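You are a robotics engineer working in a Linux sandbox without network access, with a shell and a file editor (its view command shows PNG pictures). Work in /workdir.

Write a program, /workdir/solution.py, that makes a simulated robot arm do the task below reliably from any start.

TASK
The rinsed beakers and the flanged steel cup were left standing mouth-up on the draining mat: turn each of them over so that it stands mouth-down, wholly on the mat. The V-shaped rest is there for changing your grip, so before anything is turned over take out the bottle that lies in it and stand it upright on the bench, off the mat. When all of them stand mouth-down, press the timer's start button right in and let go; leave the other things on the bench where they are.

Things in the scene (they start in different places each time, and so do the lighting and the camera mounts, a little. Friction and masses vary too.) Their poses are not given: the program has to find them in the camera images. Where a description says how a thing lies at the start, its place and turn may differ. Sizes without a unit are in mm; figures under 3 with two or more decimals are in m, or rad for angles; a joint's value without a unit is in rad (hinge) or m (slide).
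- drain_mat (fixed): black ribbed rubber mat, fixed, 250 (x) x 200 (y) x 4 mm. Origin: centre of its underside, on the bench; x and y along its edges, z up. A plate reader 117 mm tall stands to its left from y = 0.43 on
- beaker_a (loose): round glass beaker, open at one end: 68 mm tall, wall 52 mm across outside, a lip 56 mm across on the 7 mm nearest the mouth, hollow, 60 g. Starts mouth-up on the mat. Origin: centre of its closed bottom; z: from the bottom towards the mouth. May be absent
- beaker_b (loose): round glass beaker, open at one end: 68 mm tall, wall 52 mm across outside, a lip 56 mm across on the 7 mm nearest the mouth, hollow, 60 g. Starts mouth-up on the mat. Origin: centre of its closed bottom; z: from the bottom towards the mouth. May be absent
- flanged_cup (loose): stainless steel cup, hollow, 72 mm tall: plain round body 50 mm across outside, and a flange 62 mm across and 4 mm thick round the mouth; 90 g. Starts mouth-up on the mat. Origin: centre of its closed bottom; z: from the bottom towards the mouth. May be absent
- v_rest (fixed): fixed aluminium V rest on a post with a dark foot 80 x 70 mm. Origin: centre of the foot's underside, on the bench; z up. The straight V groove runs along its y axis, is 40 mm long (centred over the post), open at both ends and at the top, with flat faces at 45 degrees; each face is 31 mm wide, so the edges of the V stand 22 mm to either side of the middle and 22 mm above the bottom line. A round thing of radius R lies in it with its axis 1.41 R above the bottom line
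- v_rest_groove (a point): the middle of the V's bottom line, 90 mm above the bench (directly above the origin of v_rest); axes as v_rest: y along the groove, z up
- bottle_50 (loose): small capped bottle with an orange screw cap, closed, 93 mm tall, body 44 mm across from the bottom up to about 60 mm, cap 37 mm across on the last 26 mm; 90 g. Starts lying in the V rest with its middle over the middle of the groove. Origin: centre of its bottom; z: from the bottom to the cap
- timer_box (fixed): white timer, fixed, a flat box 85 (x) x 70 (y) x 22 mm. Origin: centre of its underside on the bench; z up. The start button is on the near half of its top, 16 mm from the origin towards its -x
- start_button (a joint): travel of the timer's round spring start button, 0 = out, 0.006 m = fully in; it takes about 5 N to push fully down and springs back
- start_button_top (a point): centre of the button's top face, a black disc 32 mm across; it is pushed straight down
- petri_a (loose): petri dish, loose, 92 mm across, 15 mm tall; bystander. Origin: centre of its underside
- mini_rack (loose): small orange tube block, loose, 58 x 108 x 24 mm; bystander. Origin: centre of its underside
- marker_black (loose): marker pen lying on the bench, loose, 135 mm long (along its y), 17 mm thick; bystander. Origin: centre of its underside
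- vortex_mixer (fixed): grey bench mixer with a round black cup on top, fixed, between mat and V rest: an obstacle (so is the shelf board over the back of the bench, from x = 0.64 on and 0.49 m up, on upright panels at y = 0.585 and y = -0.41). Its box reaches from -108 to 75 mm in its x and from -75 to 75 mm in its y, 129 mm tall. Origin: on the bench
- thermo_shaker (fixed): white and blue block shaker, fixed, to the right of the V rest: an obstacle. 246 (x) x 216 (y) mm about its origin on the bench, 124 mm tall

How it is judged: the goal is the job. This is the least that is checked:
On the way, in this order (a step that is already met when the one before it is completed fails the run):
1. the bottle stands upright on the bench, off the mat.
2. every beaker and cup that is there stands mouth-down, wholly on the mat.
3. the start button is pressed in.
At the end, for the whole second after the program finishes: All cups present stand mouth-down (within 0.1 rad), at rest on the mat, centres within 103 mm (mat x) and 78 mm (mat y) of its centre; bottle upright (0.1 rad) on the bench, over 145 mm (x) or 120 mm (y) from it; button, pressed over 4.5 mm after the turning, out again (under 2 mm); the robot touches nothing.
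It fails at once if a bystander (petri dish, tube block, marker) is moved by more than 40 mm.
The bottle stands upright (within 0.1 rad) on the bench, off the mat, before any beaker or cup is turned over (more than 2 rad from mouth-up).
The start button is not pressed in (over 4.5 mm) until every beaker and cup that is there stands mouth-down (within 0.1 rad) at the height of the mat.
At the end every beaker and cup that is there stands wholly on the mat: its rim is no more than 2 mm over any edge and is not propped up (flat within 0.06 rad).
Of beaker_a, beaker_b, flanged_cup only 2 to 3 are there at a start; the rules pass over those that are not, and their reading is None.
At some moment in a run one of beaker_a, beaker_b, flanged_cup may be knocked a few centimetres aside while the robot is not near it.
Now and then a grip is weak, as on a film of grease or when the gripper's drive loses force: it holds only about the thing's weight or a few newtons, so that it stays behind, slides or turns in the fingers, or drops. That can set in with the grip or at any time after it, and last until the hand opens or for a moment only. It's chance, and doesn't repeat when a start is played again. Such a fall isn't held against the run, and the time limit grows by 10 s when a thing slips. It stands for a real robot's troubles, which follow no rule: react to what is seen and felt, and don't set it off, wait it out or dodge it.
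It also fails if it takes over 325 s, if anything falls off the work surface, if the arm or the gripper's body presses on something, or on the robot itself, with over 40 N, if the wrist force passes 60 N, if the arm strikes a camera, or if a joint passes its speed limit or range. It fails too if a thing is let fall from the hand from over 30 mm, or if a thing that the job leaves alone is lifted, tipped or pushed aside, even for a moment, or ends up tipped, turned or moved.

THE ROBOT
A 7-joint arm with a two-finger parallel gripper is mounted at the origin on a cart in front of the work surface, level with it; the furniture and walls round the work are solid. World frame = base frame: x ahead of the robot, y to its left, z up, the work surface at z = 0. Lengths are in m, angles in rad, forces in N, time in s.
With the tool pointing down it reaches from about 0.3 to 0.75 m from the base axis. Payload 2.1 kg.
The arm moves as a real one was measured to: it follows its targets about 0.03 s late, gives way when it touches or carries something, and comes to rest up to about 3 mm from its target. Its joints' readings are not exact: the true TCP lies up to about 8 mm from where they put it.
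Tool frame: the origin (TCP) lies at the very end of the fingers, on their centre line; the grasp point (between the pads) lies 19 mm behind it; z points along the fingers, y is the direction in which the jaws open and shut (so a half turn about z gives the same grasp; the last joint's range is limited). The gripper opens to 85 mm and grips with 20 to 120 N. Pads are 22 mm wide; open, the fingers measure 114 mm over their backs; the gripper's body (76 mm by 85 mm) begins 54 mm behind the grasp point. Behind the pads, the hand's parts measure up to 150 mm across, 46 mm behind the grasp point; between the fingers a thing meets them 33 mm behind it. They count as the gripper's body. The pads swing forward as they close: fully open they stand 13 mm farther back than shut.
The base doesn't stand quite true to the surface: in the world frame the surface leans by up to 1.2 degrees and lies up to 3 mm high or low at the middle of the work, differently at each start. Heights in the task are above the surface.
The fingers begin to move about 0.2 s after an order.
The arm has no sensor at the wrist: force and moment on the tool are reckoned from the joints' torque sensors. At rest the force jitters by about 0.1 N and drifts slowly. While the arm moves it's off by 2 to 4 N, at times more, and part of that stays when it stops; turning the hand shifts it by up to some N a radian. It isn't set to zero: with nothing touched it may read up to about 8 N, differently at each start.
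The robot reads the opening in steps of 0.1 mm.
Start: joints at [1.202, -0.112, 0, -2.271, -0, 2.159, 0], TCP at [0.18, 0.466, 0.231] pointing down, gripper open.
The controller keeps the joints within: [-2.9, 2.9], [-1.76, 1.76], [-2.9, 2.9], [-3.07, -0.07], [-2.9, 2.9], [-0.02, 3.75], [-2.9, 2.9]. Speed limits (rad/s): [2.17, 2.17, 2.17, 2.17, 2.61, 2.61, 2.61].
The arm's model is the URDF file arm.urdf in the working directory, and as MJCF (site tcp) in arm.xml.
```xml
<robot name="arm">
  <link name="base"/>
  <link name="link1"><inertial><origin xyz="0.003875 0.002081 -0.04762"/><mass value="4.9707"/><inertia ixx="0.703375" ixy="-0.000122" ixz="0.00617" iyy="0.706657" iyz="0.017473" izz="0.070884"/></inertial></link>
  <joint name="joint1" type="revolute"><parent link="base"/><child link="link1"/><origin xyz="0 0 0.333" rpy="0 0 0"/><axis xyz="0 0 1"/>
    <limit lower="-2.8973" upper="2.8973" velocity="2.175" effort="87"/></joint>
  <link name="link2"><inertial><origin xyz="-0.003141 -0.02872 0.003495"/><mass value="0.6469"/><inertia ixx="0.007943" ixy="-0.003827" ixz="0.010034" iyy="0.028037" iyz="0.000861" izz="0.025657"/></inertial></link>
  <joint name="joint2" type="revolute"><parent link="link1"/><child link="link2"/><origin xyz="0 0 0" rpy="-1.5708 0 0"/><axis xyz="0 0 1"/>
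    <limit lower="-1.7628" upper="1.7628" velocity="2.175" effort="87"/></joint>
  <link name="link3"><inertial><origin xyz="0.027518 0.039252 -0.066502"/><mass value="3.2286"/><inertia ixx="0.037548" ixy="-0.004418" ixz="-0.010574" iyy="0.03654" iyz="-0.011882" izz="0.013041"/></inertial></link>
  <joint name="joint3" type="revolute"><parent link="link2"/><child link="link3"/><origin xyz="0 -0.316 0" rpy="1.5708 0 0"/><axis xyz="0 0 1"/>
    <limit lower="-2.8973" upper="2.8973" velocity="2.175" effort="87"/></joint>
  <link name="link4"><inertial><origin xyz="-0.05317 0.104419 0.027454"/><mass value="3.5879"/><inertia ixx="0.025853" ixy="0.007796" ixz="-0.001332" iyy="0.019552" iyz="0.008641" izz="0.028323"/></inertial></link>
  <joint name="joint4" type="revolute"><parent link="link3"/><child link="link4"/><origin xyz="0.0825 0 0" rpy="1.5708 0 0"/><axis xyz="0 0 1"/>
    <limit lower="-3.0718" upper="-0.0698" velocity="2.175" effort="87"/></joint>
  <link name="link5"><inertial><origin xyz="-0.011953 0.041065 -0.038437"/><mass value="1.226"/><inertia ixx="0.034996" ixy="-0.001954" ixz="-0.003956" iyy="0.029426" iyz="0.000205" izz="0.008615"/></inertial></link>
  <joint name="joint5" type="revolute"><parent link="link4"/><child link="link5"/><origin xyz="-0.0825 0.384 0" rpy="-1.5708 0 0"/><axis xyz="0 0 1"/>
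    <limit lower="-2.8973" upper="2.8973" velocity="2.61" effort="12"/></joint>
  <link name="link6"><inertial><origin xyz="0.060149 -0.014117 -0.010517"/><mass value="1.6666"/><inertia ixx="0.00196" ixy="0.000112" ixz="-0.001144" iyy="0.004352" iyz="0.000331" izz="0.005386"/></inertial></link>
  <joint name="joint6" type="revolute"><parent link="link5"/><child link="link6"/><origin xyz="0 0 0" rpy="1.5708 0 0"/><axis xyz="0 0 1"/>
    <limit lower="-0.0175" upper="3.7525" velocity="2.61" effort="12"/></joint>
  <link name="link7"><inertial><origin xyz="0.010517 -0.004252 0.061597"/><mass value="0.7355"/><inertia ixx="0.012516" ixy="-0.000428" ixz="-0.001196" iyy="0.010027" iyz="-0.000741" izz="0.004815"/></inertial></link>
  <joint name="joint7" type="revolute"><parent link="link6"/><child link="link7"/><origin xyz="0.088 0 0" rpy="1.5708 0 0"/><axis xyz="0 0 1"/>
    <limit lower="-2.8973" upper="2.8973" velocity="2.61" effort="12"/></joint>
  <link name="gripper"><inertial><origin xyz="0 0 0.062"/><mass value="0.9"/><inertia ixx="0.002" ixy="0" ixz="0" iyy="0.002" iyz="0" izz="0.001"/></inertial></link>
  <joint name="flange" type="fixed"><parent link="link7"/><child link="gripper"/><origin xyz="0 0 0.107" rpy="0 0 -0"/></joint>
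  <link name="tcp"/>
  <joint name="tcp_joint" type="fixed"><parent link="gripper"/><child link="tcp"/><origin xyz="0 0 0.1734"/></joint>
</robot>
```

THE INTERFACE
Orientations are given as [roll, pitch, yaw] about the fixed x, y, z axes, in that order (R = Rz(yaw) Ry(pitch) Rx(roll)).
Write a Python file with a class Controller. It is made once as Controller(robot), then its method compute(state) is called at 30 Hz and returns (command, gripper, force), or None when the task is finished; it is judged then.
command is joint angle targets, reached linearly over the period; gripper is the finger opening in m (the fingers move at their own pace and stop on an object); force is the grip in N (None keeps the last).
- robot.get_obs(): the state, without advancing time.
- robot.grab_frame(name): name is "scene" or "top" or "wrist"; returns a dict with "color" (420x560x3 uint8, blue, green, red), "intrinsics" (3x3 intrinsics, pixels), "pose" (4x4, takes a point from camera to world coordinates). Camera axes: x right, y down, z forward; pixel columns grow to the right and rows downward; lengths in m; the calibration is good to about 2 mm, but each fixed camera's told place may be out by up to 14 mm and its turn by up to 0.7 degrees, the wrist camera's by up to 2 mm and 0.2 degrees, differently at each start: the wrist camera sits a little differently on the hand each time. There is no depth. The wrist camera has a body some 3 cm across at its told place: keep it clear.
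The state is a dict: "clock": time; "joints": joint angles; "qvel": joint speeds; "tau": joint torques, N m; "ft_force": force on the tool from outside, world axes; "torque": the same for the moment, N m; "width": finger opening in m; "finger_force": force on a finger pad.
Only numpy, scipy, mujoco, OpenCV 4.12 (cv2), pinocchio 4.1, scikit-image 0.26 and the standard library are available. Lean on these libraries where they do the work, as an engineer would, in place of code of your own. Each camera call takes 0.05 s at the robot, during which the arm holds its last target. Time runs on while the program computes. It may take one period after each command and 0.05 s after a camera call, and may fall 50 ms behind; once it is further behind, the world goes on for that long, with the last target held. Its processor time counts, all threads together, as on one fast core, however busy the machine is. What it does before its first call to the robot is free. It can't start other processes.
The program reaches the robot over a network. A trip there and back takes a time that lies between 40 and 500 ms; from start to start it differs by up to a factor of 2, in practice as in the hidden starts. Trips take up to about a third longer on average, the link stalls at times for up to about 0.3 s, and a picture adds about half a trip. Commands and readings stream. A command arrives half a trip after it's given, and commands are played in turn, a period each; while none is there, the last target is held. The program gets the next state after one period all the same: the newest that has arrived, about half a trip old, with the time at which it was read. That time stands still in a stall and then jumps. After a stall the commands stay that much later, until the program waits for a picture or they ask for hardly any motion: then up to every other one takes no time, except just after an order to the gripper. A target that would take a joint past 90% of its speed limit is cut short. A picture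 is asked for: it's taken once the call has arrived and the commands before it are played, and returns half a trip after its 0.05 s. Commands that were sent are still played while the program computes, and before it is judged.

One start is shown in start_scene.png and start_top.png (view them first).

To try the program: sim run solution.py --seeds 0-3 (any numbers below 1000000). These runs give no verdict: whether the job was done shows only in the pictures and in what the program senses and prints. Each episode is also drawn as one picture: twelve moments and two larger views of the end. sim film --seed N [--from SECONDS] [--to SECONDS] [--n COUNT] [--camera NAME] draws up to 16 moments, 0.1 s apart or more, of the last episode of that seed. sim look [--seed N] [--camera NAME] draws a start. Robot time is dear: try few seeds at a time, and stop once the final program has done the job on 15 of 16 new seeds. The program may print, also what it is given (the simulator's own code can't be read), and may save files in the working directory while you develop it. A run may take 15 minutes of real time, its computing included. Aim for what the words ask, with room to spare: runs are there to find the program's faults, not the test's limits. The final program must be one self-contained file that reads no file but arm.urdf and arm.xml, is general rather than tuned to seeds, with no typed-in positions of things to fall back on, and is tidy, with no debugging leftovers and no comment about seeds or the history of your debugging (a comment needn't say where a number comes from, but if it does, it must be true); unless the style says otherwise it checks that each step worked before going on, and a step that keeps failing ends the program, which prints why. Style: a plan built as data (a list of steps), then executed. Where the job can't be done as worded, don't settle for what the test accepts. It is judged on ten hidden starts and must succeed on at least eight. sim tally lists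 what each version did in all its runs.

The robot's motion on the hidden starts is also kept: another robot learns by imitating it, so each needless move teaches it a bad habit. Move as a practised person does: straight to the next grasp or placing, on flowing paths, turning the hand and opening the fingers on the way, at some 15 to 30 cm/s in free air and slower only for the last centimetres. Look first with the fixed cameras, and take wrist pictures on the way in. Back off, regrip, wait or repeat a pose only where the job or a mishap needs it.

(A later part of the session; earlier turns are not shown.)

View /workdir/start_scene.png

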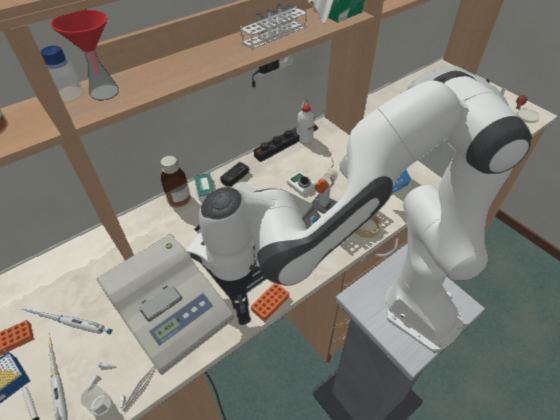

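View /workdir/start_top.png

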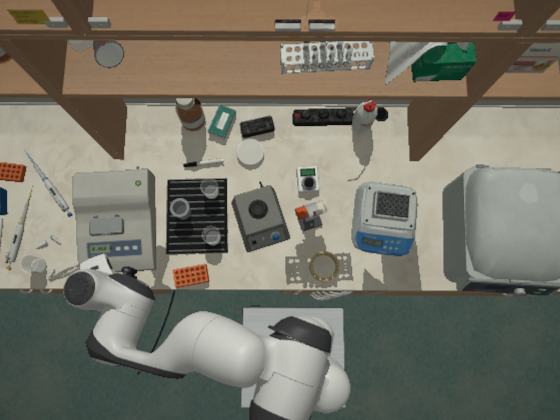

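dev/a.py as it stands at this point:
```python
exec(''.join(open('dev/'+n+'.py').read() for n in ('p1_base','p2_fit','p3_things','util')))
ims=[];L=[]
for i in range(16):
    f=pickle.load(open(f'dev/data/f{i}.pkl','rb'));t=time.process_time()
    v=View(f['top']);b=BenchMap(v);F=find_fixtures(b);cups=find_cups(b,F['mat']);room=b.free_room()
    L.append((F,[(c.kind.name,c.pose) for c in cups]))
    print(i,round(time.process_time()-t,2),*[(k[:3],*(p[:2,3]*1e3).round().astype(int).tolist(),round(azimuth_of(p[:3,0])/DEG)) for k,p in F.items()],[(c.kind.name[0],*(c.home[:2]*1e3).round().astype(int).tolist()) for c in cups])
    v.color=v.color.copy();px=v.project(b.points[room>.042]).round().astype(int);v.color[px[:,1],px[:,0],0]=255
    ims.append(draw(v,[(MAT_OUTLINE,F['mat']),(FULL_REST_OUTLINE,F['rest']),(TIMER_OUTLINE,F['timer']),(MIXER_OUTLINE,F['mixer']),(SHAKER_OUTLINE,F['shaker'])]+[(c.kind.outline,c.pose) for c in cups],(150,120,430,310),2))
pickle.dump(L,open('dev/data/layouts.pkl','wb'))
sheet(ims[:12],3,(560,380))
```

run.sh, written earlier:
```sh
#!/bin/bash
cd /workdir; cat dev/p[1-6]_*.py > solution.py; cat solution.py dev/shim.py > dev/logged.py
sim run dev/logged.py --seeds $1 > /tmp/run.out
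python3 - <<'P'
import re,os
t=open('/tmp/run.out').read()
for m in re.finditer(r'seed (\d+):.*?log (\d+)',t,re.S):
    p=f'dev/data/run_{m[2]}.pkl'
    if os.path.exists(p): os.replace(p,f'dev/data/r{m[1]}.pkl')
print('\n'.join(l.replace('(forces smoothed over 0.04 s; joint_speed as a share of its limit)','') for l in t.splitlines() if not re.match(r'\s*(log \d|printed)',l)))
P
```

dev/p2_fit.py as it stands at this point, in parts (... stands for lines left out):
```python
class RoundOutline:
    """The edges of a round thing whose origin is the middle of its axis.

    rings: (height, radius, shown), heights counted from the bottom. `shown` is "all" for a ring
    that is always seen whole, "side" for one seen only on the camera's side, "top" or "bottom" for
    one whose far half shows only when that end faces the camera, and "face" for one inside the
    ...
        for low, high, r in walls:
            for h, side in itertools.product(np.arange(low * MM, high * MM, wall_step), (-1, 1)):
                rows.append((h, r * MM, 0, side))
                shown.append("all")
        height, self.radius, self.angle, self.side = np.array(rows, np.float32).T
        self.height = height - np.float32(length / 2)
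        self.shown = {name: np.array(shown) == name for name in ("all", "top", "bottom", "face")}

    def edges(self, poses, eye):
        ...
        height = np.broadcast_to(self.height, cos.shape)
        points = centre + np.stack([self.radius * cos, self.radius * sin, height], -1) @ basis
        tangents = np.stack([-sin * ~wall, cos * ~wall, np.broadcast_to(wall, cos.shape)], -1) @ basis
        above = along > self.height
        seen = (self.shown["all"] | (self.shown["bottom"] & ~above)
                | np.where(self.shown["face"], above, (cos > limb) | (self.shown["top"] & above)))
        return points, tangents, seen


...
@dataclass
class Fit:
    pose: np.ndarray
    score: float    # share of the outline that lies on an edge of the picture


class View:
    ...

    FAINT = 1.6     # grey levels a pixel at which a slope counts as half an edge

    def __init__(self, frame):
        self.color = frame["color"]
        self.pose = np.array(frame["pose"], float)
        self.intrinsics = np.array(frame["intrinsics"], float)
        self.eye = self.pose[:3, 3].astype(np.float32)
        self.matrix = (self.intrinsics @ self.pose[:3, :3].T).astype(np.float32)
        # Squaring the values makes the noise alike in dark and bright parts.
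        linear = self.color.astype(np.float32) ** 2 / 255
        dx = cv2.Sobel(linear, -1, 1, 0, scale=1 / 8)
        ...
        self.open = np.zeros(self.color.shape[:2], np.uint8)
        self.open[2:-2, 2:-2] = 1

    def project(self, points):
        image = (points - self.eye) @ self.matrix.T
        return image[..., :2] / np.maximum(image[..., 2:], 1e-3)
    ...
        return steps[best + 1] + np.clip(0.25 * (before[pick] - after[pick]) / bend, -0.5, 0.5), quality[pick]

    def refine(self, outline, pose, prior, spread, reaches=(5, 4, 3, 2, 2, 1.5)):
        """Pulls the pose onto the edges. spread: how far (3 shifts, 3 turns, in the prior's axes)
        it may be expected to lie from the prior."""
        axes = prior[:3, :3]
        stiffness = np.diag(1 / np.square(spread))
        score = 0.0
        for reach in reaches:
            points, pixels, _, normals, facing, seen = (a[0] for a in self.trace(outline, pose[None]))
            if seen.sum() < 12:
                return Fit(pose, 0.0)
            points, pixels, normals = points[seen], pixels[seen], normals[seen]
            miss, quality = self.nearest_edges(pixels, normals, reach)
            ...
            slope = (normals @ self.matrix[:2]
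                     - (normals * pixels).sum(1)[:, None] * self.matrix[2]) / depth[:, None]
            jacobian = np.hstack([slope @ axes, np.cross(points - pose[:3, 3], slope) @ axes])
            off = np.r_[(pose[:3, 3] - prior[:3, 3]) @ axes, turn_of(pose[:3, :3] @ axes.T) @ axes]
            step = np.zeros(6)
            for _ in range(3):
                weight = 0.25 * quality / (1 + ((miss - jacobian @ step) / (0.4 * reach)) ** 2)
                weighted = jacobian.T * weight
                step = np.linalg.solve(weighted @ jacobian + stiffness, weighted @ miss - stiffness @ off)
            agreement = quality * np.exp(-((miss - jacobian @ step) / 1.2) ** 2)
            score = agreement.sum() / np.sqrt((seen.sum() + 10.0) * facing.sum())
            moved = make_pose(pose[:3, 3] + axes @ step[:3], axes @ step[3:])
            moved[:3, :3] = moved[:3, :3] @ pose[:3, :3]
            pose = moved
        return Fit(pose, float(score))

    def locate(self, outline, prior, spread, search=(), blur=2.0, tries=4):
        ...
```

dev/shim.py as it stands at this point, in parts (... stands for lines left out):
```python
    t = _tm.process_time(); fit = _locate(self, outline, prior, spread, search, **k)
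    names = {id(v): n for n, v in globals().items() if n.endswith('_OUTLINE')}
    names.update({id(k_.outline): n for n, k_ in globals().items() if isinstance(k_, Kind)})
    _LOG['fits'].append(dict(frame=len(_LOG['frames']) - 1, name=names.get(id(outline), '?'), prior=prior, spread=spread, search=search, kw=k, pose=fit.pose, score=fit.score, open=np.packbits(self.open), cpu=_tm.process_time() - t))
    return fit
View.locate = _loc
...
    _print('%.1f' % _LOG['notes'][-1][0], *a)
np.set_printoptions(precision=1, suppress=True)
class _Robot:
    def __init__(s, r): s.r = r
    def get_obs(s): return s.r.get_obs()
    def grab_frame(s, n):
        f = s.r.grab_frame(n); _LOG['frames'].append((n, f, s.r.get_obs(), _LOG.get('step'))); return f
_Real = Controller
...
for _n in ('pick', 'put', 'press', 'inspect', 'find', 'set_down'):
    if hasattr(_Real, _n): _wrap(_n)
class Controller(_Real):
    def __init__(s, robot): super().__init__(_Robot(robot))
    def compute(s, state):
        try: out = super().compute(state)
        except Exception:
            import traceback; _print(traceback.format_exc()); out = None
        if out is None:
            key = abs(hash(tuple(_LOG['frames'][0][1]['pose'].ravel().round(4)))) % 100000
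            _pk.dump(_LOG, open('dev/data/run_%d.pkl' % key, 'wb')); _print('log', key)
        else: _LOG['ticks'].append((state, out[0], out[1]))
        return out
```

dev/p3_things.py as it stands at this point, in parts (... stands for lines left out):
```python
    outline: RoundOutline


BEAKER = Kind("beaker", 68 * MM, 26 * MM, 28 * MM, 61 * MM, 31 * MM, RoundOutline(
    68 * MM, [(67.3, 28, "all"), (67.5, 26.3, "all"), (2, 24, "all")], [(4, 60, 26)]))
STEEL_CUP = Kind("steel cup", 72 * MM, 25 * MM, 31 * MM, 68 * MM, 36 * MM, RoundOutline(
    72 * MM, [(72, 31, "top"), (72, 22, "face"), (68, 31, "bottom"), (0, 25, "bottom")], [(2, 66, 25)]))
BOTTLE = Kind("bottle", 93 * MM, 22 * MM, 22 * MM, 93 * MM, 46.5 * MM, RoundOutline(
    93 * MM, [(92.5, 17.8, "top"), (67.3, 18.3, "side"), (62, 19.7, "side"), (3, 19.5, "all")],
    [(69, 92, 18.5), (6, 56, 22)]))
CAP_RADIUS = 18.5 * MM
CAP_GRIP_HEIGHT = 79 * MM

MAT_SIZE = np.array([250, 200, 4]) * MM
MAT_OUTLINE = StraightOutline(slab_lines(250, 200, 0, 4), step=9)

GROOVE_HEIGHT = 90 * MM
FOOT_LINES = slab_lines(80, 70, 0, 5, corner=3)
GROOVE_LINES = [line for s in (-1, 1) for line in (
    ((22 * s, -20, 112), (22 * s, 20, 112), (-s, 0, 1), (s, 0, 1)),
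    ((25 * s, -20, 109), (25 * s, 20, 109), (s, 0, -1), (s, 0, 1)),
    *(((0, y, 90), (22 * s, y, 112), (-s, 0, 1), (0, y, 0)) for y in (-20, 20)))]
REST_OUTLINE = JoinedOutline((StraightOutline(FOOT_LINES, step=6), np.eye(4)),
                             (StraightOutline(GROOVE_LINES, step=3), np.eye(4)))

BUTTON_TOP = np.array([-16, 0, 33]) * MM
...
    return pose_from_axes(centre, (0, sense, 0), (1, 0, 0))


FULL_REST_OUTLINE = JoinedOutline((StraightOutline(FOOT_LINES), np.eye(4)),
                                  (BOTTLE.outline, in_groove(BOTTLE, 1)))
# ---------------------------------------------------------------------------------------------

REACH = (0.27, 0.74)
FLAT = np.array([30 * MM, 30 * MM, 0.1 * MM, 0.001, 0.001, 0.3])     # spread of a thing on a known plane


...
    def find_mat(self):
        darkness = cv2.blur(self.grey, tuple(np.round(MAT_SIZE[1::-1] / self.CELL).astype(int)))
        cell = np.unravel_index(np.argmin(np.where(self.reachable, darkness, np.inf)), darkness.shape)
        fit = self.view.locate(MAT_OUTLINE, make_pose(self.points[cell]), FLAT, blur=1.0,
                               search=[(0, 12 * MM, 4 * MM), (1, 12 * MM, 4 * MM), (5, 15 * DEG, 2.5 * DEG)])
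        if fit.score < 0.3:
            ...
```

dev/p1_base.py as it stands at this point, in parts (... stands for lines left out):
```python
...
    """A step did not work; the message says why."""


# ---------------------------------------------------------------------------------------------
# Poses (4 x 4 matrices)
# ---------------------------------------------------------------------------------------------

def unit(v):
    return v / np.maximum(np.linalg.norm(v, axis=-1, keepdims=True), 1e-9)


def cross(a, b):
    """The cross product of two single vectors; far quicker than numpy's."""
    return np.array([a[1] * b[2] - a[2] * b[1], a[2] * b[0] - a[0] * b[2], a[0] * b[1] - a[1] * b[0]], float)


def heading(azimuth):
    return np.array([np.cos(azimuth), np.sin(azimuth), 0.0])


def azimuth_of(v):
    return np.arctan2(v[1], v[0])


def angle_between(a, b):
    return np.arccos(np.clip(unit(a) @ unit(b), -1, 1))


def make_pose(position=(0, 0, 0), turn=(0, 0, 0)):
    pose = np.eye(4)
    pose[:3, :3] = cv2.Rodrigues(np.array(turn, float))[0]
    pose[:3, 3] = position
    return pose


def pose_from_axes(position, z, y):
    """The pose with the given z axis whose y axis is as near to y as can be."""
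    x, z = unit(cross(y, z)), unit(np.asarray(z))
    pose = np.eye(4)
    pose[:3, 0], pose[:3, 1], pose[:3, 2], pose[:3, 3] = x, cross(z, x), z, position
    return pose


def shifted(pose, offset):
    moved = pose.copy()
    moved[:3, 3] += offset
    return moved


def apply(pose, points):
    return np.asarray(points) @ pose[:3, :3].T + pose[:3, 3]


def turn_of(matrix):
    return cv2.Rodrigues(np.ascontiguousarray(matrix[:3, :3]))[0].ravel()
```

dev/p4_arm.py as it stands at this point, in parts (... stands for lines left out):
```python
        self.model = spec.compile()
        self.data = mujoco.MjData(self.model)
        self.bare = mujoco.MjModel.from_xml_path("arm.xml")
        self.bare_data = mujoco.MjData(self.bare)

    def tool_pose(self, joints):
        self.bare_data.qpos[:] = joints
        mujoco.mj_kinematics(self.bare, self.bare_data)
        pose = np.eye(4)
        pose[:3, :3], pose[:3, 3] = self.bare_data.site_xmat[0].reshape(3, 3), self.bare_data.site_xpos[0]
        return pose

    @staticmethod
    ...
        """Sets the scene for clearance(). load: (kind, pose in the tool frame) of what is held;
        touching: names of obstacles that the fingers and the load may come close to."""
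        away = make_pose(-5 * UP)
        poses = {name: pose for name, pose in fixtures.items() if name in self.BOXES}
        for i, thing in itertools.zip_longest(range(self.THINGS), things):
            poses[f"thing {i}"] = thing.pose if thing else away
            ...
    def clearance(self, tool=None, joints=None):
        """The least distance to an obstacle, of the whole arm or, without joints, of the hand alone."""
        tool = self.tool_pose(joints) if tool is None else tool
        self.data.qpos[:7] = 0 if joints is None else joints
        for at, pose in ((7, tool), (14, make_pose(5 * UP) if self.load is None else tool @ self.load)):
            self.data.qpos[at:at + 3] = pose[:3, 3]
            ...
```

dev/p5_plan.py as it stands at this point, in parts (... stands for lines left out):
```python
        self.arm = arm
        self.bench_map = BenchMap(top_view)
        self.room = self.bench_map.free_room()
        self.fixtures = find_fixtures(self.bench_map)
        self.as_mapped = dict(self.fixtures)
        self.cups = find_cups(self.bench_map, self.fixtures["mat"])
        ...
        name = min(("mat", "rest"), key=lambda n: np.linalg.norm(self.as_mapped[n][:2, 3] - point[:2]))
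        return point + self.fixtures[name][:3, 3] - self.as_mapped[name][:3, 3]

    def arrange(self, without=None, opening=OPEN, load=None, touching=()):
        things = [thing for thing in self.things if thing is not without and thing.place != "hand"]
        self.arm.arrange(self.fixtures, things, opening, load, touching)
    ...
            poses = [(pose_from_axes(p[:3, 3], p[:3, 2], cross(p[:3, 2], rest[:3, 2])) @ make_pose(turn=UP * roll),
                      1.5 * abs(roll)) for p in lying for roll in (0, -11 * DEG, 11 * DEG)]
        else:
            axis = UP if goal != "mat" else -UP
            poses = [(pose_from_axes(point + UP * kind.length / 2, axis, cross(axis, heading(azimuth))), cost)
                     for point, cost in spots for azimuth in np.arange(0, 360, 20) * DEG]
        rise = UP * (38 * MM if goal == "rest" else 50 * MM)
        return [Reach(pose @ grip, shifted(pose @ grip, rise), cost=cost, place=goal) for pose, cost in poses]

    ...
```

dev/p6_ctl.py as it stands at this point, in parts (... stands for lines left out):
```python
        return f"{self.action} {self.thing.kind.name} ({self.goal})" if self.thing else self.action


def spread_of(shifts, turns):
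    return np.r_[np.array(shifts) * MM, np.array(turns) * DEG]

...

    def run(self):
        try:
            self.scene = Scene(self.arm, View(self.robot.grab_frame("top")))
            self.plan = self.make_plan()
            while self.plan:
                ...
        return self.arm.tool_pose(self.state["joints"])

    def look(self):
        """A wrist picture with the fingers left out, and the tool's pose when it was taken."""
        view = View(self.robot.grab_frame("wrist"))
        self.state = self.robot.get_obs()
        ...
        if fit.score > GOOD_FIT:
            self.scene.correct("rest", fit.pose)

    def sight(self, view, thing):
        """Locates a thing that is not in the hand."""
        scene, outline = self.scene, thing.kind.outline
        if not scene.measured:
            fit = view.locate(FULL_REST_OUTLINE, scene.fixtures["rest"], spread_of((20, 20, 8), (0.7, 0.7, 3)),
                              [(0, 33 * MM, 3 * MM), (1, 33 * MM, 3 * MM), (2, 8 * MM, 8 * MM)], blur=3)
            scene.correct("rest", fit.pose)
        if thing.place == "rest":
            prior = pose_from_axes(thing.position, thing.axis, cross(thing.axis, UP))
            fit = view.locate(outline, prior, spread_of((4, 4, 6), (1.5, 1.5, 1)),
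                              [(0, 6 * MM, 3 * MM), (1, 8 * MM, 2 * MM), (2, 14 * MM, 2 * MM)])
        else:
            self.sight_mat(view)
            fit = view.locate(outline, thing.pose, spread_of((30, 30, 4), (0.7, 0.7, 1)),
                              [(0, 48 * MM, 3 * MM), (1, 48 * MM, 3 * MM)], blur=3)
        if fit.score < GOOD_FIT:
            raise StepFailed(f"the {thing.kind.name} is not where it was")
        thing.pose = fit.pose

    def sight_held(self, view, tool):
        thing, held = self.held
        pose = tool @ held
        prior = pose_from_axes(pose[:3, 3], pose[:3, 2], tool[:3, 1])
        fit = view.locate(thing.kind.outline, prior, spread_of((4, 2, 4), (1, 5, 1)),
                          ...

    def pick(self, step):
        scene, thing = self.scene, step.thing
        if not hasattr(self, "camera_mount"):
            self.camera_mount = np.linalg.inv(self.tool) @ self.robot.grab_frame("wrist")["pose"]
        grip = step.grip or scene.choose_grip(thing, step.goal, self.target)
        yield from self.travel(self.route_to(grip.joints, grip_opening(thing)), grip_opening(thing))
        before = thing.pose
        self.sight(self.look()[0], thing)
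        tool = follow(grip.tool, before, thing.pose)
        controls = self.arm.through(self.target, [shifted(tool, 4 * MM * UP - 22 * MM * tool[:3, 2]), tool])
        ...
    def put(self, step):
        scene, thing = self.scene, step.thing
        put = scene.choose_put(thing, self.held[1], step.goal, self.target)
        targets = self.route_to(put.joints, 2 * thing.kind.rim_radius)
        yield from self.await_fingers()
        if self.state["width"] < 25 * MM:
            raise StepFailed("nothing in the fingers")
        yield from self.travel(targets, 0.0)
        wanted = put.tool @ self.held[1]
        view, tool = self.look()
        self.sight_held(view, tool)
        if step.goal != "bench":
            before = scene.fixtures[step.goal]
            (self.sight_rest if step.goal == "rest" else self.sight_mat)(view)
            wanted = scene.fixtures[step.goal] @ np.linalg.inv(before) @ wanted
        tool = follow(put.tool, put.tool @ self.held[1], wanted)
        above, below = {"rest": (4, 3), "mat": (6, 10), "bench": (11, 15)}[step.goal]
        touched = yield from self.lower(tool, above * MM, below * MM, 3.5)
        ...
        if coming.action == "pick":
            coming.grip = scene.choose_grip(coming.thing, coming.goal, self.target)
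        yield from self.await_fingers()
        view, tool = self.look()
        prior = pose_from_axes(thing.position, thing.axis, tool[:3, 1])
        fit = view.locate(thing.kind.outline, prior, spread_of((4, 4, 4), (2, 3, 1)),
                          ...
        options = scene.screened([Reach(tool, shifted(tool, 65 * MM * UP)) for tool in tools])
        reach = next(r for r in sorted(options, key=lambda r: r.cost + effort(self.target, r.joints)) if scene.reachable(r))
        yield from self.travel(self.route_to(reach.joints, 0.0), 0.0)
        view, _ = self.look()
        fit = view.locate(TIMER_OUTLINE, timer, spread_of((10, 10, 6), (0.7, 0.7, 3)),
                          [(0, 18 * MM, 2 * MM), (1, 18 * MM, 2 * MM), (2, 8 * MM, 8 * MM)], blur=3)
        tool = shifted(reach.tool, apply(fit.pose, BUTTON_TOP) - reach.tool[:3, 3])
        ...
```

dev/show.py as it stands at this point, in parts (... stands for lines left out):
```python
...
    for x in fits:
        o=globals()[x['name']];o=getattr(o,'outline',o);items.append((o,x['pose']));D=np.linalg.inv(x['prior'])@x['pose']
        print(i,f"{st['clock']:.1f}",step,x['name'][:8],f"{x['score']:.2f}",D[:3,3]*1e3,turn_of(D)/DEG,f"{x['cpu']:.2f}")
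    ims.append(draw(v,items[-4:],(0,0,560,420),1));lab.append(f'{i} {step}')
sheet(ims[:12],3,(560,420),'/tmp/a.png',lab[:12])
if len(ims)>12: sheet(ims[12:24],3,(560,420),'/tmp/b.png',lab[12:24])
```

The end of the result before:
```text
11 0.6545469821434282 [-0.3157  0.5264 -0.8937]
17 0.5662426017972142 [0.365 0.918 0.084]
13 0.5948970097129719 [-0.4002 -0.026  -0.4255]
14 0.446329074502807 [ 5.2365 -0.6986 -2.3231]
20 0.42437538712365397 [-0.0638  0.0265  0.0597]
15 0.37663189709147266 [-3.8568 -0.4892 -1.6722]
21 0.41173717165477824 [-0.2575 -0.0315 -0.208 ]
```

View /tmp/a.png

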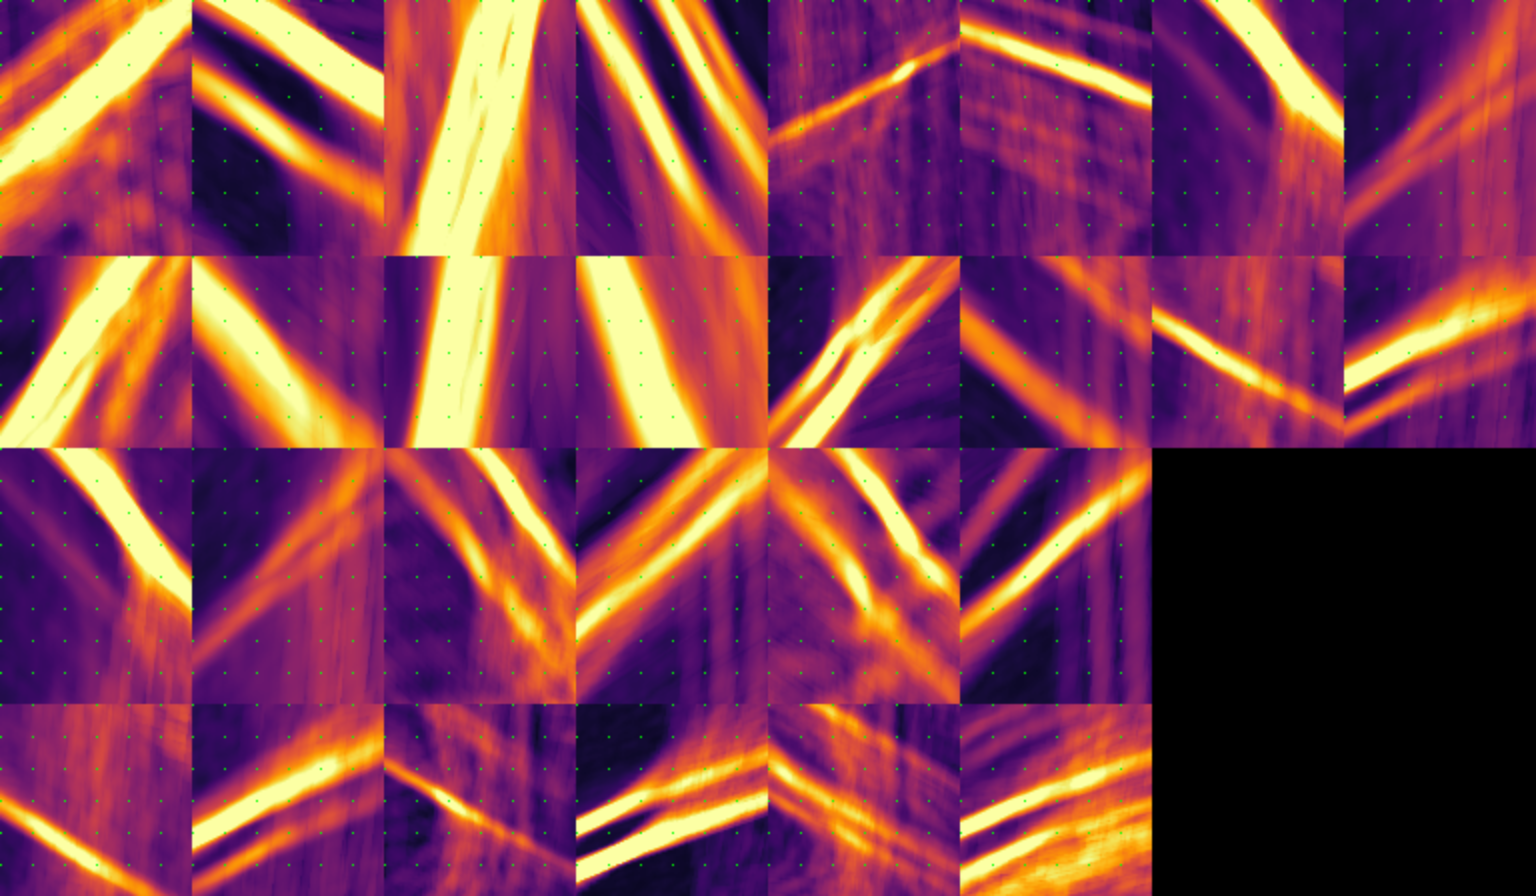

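```bash
cd /workdir; python3 - <<'E'
def sub(s,a,b,new):
    i=s.index(a);j=s.index(b,i);return s[:i]+new+s[j:]
s=open('dev/p1_base.py').read()
s+='''
def offset_of(pose, reference):
    """Three shifts and three turns, in the reference's axes, that lead from it to the pose."""
    axes = reference[:3, :3].T
    return np.concatenate([axes @ (pose[:3, 3] - reference[:3, 3]), turn_of(axes @ pose[:3, :3])])


def spread_of(shifts, turns):
    """The covariance of a pose from its uncertainty along (mm) and about (degrees) its axes."""
    return np.diag(np.concatenate([np.array(shifts) * MM, np.array(turns) * DEG]) ** 2)

'''
open('dev/p1_base.py','w').write(s)

s=open('dev/p2_fit.py').read()
s=sub(s,'    rings: (height','    """\n\n    def __init__','''    rings: (height, radius, halves) in mm, heights counted from the bottom. `halves` says what shows:
    N and F are the ring's near and far half seen from above it, n and f the same seen from below.
    walls: (from height, to height, radius) of cylinders whose silhouettes show.
''')
s=s.replace('shown.append("all")','shown.append("NFnf")')
s=sub(s,'        self.shown = {','\n\n    def edges','        self.shown = np.array([[half in halves for half in "NFnf"] for halves in shown])')
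s=sub(s,'        above = along','        return points, tangents, seen','        seen = self.shown[np.arange(len(self.shown)), 2 * (along < self.height) + (cos < limb)]\n')
s=s.replace('''    score: float    # share of the outline that lies on an edge of the picture
''','''    score: float = 0.0              # share of the outline that lies on an edge of the picture
    information: np.ndarray = None  # what the edges alone say of the pose's six offsets: their inverse covariance
    pull: np.ndarray = None         # and that matrix times the offset which they ask for
''')
s=sub(s,'    def __init__(self, frame):','        # Squaring','''    def __init__(self, frame):
        self.color = frame["color"]
        self.told_pose = np.array(frame["pose"], float)
        self.intrinsics = np.array(frame["intrinsics"], float)
        self.joints = None      # for a wrist picture, the joints' readings
        self.place(self.told_pose)
''')
s=s.replace('''    def project(self''','''    def place(self, pose):
        self.pose, self.eye = pose, pose[:3, 3].astype(np.float32)
        self.matrix = (self.intrinsics @ pose[:3, :3].T).astype(np.float32)

    def project(self''')
s=sub(s,'''        """Pulls the pose onto''','        for reach in reaches','''        """Pulls the pose onto the edges. spread: the covariance of its offset from the prior."""
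        axes, stiffness = prior[:3, :3], np.linalg.inv(spread)
''')
s=s.replace("return Fit(pose, 0.0)","return Fit(pose)")
s=sub(s,'            off = np.r_','            step = np.zeros','            off = offset_of(pose, prior)\n')
s=sub(s,'            agreement =','            moved =','')
s=s.replace('''        return Fit(pose, float(score))''','''        left = miss - jacobian @ step
        score = (quality * np.exp(-(left / 1.2) ** 2)).sum() / np.sqrt((seen.sum() + 10.0) * facing.sum())
        return Fit(pose, float(score), weighted @ jacobian, weighted @ left)''')
open('dev/p2_fit.py','w').write(s)

s=open('dev/p3_things.py').read()
s=sub(s,'BEAKER = Kind','CAP_RADIUS','''BEAKER = Kind("beaker", 68 * MM, 26 * MM, 28 * MM, 61 * MM, 31 * MM, RoundOutline(
    68 * MM, [(67.4, 28.1, "NFnf"), (67.7, 26.4, "N"), (63.8, 24.7, "F"), (65.3, 26, "n"), (2.3, 23.8, "NFnf"),
              (0.7, 25.5, "Nf")], [(4, 60, 26)]))
STEEL_CUP = Kind("steel cup", 72 * MM, 25 * MM, 31 * MM, 68 * MM, 36 * MM, RoundOutline(
    72 * MM, [(72, 31, "NFn"), (72, 22, "NF"), (68, 31, "Nn"), (0, 25, "Nnf")], [(2, 66, 25)]))
BOTTLE = Kind("bottle", 93 * MM, 22 * MM, 22 * MM, 93 * MM, 46.5 * MM, RoundOutline(
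    93 * MM, [(92.5, 17.8, "NFn"), (67.3, 18.3, "Nn"), (62, 19.7, "Nn"), (3, 19.5, "NFnf")],
    [(69, 92, 18.5), (6, 56, 22)]))
''')
s=s.replace('''MAT_OUTLINE = StraightOutline(slab_lines(250, 200, 0, 4), step=9)
''','''MAT_BORDER = StraightOutline(slab_lines(250, 200, 0, 4), step=9)
MAT_RIBS = StraightOutline([((23 * rib + side, -88, 4.3), (23 * rib + side, 88, 4.3), UP, UP)
                            for rib in range(-5, 6) for side in (-2, 2)], step=35)
MAT_OUTLINE = JoinedOutline((MAT_BORDER, np.eye(4)), (MAT_RIBS, np.eye(4)))
''')
s=sub(s,'GROOVE_LINES =','REST_OUTLINE =','''GROOVE_LINES = [line for s in (-1, 1) for line in (
    ((22 * s, -20, 112), (22 * s, 20, 112), (-s, 0, 1), (s, 0, 1)),
    ((24.1 * s, -20, 109.9), (24.1 * s, 20, 109.9), (s, 0, -1), (s, 0, 1)),
    *(((0, y, 90), (22 * s, y, 112), (-s, 0, 1), (-s, 0, 1)) for y in (-20, 20)),
    *(((12 * s, y, 97.8), (24.1 * s, y, 109.9), (0, y, 0), (0, y, 0)) for y in (-20, 20)))]
''')
s=s.replace('"all"','"NF"')
s=s.replace("FLAT = np.array([30 * MM, 30 * MM, 0.1 * MM, 0.001, 0.001, 0.3])     # spread of a thing on a known plane","FLAT = spread_of((30, 30, 0.1), (0.05, 0.05, 15))     # of a thing on a known plane")
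s=s.replace("self.view.locate(MAT_OUTLINE,","self.view.locate(MAT_BORDER,")
s+='''
# ---------------------------------------------------------------------------------------------
# Calibration from the pictures that are taken anyway
# ---------------------------------------------------------------------------------------------

class Calibration:
    """A Kalman filter over the errors of the joints' readings and of the cameras' told poses, the
    bench's height and lean, and the places of the fixed things that the hand works at."""

    FIXTURES = ("mat", "rest", "timer")
    MIDDLE = np.array([0.45, 0.1, 0.0])     # about which the bench is taken to lean
    MODEL_ERROR = spread_of((0.7, 0.7, 0.9), (0.25, 0.25, 0.2))     # of an outline fitted to one picture

    def __init__(self, arm, first_guess):
        self.arm, self.first_guess = arm, first_guess
        sigma = np.concatenate([[0.005] * 4, [0.008] * 3,                       # joints
                                [1.1 * MM] * 3, [0.12 * DEG] * 3,               # wrist camera
                                [8 * MM] * 3, [0.4 * DEG] * 3,                  # top camera
                                [2 * MM, 0.6 * DEG, 0.6 * DEG],                 # bench
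                                [40 * MM, 40 * MM, 5 * DEG] * len(self.FIXTURES)])
        self.errors, self.covariance = np.zeros(len(sigma)), np.diag(sigma ** 2)
        self.drift = np.diag((0.04 * sigma * (np.arange(len(sigma)) < 7)) ** 2)

    def bench(self, errors):
        return make_pose(self.MIDDLE + UP * errors[19], (*errors[20:22], 0)) @ make_pose(-self.MIDDLE)

    def fixture(self, name, errors):
        x, y, yaw = errors[22:].reshape(-1, 3)[self.FIXTURES.index(name)]
        return self.bench(errors) @ self.first_guess[name] @ make_pose((x, y, 0), UP * yaw)

    def hand_error(self, joints, errors):
        """What takes a pose on the hand from where the readings put it to where it is."""
        return self.arm.forward(joints + errors[:7]) @ np.linalg.inv(self.arm.forward(joints))

    def camera(self, view, errors):
        if view.joints is None:
            return view.told_pose @ make_pose(errors[13:16], errors[16:19])
        return self.hand_error(view.joints, errors) @ view.told_pose @ make_pose(errors[7:10], errors[10:13])

    def in_camera(self, view, name, errors):
        return np.linalg.inv(self.camera(view, errors)) @ self.fixture(name, errors)

    def jacobian(self, view, name):
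        here, step = self.in_camera(view, name, self.errors), 1e-4
        return np.array([offset_of(self.in_camera(view, name, self.errors + step * e), here) / step
                         for e in np.eye(len(self.errors))]).T

    def observe(self, view, name, outline, least_score):
        """Fits a fixture in the picture, as far round its expected pose as that is uncertain, and
        learns from the fit if it is good. Returns whether it was."""
        view.place(self.camera(view, self.errors))
        expected, jacobian = self.fixture(name, self.errors), self.jacobian(view, name)
        spread = jacobian @ self.covariance @ jacobian.T + self.MODEL_ERROR
        spans = 2.6 * np.sqrt(np.diag(spread)) + 2 * MM
        if view.joints is None:
            fit = view.refine(outline, expected, expected, spread, (2, 1.5, 1.5))
        else:
            fit = view.locate(outline, expected, spread, blur=2.5,
                              search=[(0, spans[0], 2.5 * MM), (1, spans[1], 2.5 * MM), (2, 0.6 * spans[2], 5 * MM)])
        if fit.score < least_score:
            return False
        soften = np.linalg.inv(np.eye(6) + fit.information @ self.MODEL_ERROR)
        information, pull = soften @ fit.information, soften @ fit.pull
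        self.covariance = np.linalg.inv(np.linalg.inv(self.covariance) + jacobian.T @ information @ jacobian)
        self.errors = self.errors + self.covariance @ jacobian.T @ (pull - information @ offset_of(expected, fit.pose))
        self.covariance = self.covariance + self.drift
        self.arm.offsets = self.errors[:7]
        view.place(self.camera(view, self.errors))
        return True

'''
open('dev/p3_things.py','w').write(s)

s=open('dev/p4_arm.py').read()
s=s.replace('''    def tool_pose(self, joints):
        self.bare_data''','''    def tool_pose(self, joints):
        """The tool's pose for these readings of the joints."""
        return self.forward(joints + self.offsets)

    def forward(self, joints):
        self.bare_data''').replace('''mujoco.MjData(self.bare)
''','''mujoco.MjData(self.bare)
        self.offsets = np.zeros(7)      # true joint angles less their readings
        self.load = self.excused = None
''').replace("= 0 if joints is None else joints","= 0 if joints is None else joints + self.offsets")
s=s.replace('''        poses = {name: pose for name, pose in fixtures.items() if name in self.BOXES}''','''        poses = {name: fixtures.get(name, fixtures["bench"]) for name in self.BOXES}''')
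open('dev/p4_arm.py','w').write(s)

s=open('dev/p5_plan.py').read()
s=sub(s,'        self.fixtures = find_fixtures','    def arrange(self, without','''        self.as_mapped = find_fixtures(self.bench_map)
        self.fixtures = dict(self.as_mapped, bench=np.eye(4))
        self.cups = find_cups(self.bench_map, self.fixtures["mat"])
        self.bottle = Thing(BOTTLE, self.fixtures["rest"] @ in_groove(BOTTLE, 1), "rest")
        self.calibration = Calibration(arm, self.as_mapped)
        for name, outline in (("mat", MAT_BORDER), ("rest", FULL_REST_OUTLINE), ("timer", TIMER_OUTLINE)):
            self.observe(top_view, name, outline, 0.2)

    @property
    def things(self):
        return [self.bottle, *self.cups]

    def observe(self, view, name, outline, least_score):
        """Learns from a fixture in the picture; the loose things move along with what they rest on."""
        calibration, before = self.calibration, self.fixtures
        if not calibration.observe(view, name, outline, least_score):
            return False
        self.fixtures = {name: calibration.fixture(name, calibration.errors) for name in calibration.FIXTURES}
        self.fixtures["bench"] = calibration.bench(calibration.errors)
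        for name in ("mixer", "shaker"):
            yaw = azimuth_of(self.as_mapped[name][:3, 0])
            self.fixtures[name] = make_pose(self.from_map(self.as_mapped[name][:3, 3]), UP * yaw)
        for thing in self.things:
            if thing.place != "hand":
                thing.pose = self.fixtures[thing.place] @ np.linalg.inv(before[thing.place]) @ thing.pose
        return True

    def from_map(self, point):
        """Where a point of the bench, as the first top picture puts it, truly lies."""
        view, bench = self.bench_map.view, self.fixtures["bench"]
        camera = self.calibration.camera(view, self.calibration.errors)
        eye, ray = camera[:3, 3], apply(camera @ np.linalg.inv(view.told_pose), point) - camera[:3, 3]
        return eye + ray * ((bench[:3, 3] - eye) @ bench[:3, 2]) / (ray @ bench[:3, 2])

''')
s=s.replace('''            axis = UP if goal != "mat" else -UP
            poses = [(pose_from_axes(point + UP * kind.length / 2, axis,''','''            up = self.fixtures["bench"][:3, 2]
            axis = up if goal != "mat" else -up
            poses = [(pose_from_axes(point + up * kind.length / 2, axis,''')
s=s.replace('''        rise = UP * (38''','''        rise = UP * (42''')
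open('dev/p5_plan.py','w').write(s)

s=open('dev/p6_ctl.py').read()
s=sub(s,'def spread_of','class Controller','')
s=sub(s,'''        """A wrist picture with''','    def sight(self','''        """A wrist picture with the fingers left out."""
        view = View(self.robot.grab_frame("wrist"))
        self.state = self.robot.get_obs()
        view.joints = np.array(self.state["joints"], float)
        view.place(self.scene.calibration.camera(view, self.scene.calibration.errors))
        for corners in finger_corners(self.state["width"]):
            view.hide(apply(self.tool_in(view), corners))
        return view

    def tool_in(self, view):
        """The tool's pose when the wrist picture was taken."""
        calibration = self.scene.calibration
        return calibration.hand_error(view.joints, calibration.errors) @ view.told_pose @ self.camera_to_tool

    def sight_fixture(self, view, name):
        full = self.scene.bottle.place == "rest"
        outline = {"mat": MAT_OUTLINE, "rest": FULL_REST_OUTLINE if full else REST_OUTLINE, "timer": TIMER_OUTLINE}[name]
        return self.scene.observe(view, name, outline, 0.2)

''')
s=sub(s,'        if not scene.measured:','        if thing.place == "rest"','        self.sight_fixture(view, thing.place)\n')
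s=s.replace("            self.sight_mat(view)\n","")
s=s.replace('''    def sight_held(self, view, tool):
        thing, held = self.held
''','''    def sight_held(self, view):
        (thing, held), tool = self.held, self.tool_in(view)
''')
s=sub(s,'        if not hasattr(self, "camera_mount")','        grip = step.grip','')
s=s.replace('''            self.scene = Scene(''','''            self.camera_to_tool = np.linalg.inv(self.robot.grab_frame("wrist")["pose"]) @ self.tool
            self.scene = Scene(''')
s=s.replace("self.look()[0]","self.look()")
s=sub(s,'        wanted = put.tool @','        tool = follow(put.tool','''        wanted = np.linalg.inv(support) @ put.tool @ self.held[1]
        view = self.look()
        self.sight_held(view)
        if step.goal != "bench":
            self.sight_fixture(view, step.goal)
        wanted = scene.fixtures[step.goal] @ wanted
''').replace('''        targets = self.route_to(put.joints''','''        support = scene.fixtures[step.goal]
        targets = self.route_to(put.joints''')
s=s.replace('''        view, tool = self.look()
        prior''','''        view = self.look()
        prior''').replace("view, _ = self.look()","view = self.look()")
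s=sub(s,'        fit = view.locate(TIMER','        touched','''        self.sight_fixture(view, "timer")
        tool = shifted(reach.tool, apply(scene.fixtures["timer"], BUTTON_TOP) - reach.tool[:3, 3])
''')
open('dev/p6_ctl.py','w').write(s)
s=open('dev/shim.py').read()
s=s.replace("open=np.packbits","cam=self.pose, open=np.packbits").replace("_LOG['frames'][0][1]","_LOG['frames'][1][1]").replace("_print('log', key)","_print('calib', s.scene.calibration.errors[:22]*1e3); _print('log', key)")
open('dev/shim.py','w').write(s)
s=open('dev/show.py').read()
s=s.replace("or i==0","or i<2").replace("    ims.append(draw","    if fits: v.place(fits[-1]['cam']);items=[(o,fits[-1]['cam']@np.linalg.inv(x['cam'])@p) for (o,p),x in zip(items,fits)]\n    ims.append(draw")
open('dev/show.py','w').write(s)
E
dev/run.sh 3-8
```

```text
seed 3: ran (32.89 s, 0.81 s of it while the program computed)
  peaks : {'wrist_N': 15.18, 'joint_speed': 0.64}
    8.6 touched True [-0.8  0.4  1.7]
    17.1 touched True [-1.3  0.4  7.2]
    25.0 touched True [-1.5  0.  -1.3]
    31.4 Stopped: the beaker has moved in the fingers
    calib [  0.4  -1.1   2.7  -6.   -5.3 -11.7   0.4  -0.8   0.5   1.3  -0.3  -0.2
       0.2  -4.1   1.2   5.8   0.7  -4.1   1.8  -2.7   6.6  -8.3]
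seed 4: ran (25.69 s, 0.62 s of it while the program computed)
  peaks : {'wrist_N': 5.45, 'joint_speed': 0.62}
    8.8 touched True [-0.6 -0.1  1.6]
    17.4 touched False [-1.1  0.4 -2. ]
    24.1 Stopped: the beaker has moved in the fingers
    calib [ -0.2   1.2  -0.1  -3.8  -0.8 -10.1   6.   -0.9   0.6   0.2  -0.5  -1.8
       0.1   1.8  -6.3  -3.1   5.5   2.4  -1.8  -0.1  -5.2  13.9]
seed 5: ran (35.87 s, 1.38 s of it while the program computed)
  peaks : {'wrist_N': 16.11, 'joint_speed': 0.65}
    9.0 touched True [-0.8 -0.2 -0.7]
    17.6 touched False [-1.5 -0.1 -3.3]
    25.9 touched True [-1.  -0.7 -0.3]
    34.1 touched True [-0.8  0.5  6.8]
    34.2 Stopped: no free grip on the steel cup
    calib [  0.2   1.4   0.1  -2.5  -3.4 -13.5   4.7  -0.7   1.3   0.3  -2.1  -1.2
       0.2   1.2  -1.7  -5.2   1.6   0.1  -0.   -0.9  14.8   1.3]
seed 6: ran (57.16 s, 1.07 s of it while the program computed)
  peaks : {'wrist_N': 9.97, 'joint_speed': 0.66}
    8.0 touched True [-0.8 -0.5  3.9]
    15.2 touched True [-1.3  0.3  7.5]
    23.6 touched True [-0.8  0.2 -1.1]
    31.0 touched False [-0.4  0.7 -1.8]
    40.0 touched True [-1.4 -0.3 -2.1]
    48.3 touched False [ 0.   0.5 -0.7]
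    55.5 Stopped: a pose on the way is out of reach
    calib [  2.2   3.9   1.9  -1.   -5.3 -13.4   4.7  -0.9  -0.3   1.5  -0.8  -0.
       0.6  -1.7  -0.2   4.4   0.4  -1.2   5.1   1.6   3.2  13.1]
seed 7: ran (63.56 s, 0.82 s of it while the program computed)
  peaks : {'wrist_N': 26.22, 'joint_speed': 0.66}
    8.3 touched True [-0.6 -0.2  2.6]
    16.3 touched True [-0.1  0.4  4. ]
    24.6 touched True [-1.1 -0.4  0.1]
    32.6 touched False [-0.1  0.1 -2.7]
    41.0 touched True [-1.1 -0.9  1.1]
    48.7 touched False [-1.3  0.5 -3.5]
    57.2 touched False [-1.1 -0.9 -8.9]
    61.4 touched True [-0.9 -0.8  5.2]
    calib [  2.3   2.7   5.   -4.3  -2.5 -10.2   7.   -0.3   0.7   1.3   1.8  -0.1
       0.5  -0.2   1.7   4.9  -3.    0.6   4.6   0.4  11.9  -3.1]
seed 8: ran (47.75 s, 1.02 s of it while the program computed)
  peaks : {'wrist_N': 9.65, 'joint_speed': 0.63}
    8.5 touched True [-0.7 -0.1  1.6]
    16.4 touched True [-0.8 -0.7  6.4]
    24.8 touched True [-1.4 -0.2 -0.1]
    32.6 touched False [-0.9  0.3 -2. ]
    41.6 touched True [-1.2 -1.4 -2.4]
    45.6 touched True [-0.1 -0.9  5.2]
    calib [  0.5   0.1   0.5  -2.5  -2.5 -13.3   4.5  -0.1  -0.3   0.1  -0.6  -1.2
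      -0.   -1.8   0.7   5.1   0.5  -2.3   1.9   0.   -1.6   6.5]
seed 3 drawn, picture: /workdir/pics/film_26_3.png
seed 4 drawn, picture: /workdir/pics/film_26_4.png
seed 5 drawn, picture: /workdir/pics/film_26_5.png
seed 6 drawn, picture: /workdir/pics/film_26_6.png
seed 7 drawn, picture: /workdir/pics/film_26_7.png
seed 8 drawn, picture: /workdir/pics/film_26_8.png
6 run
```

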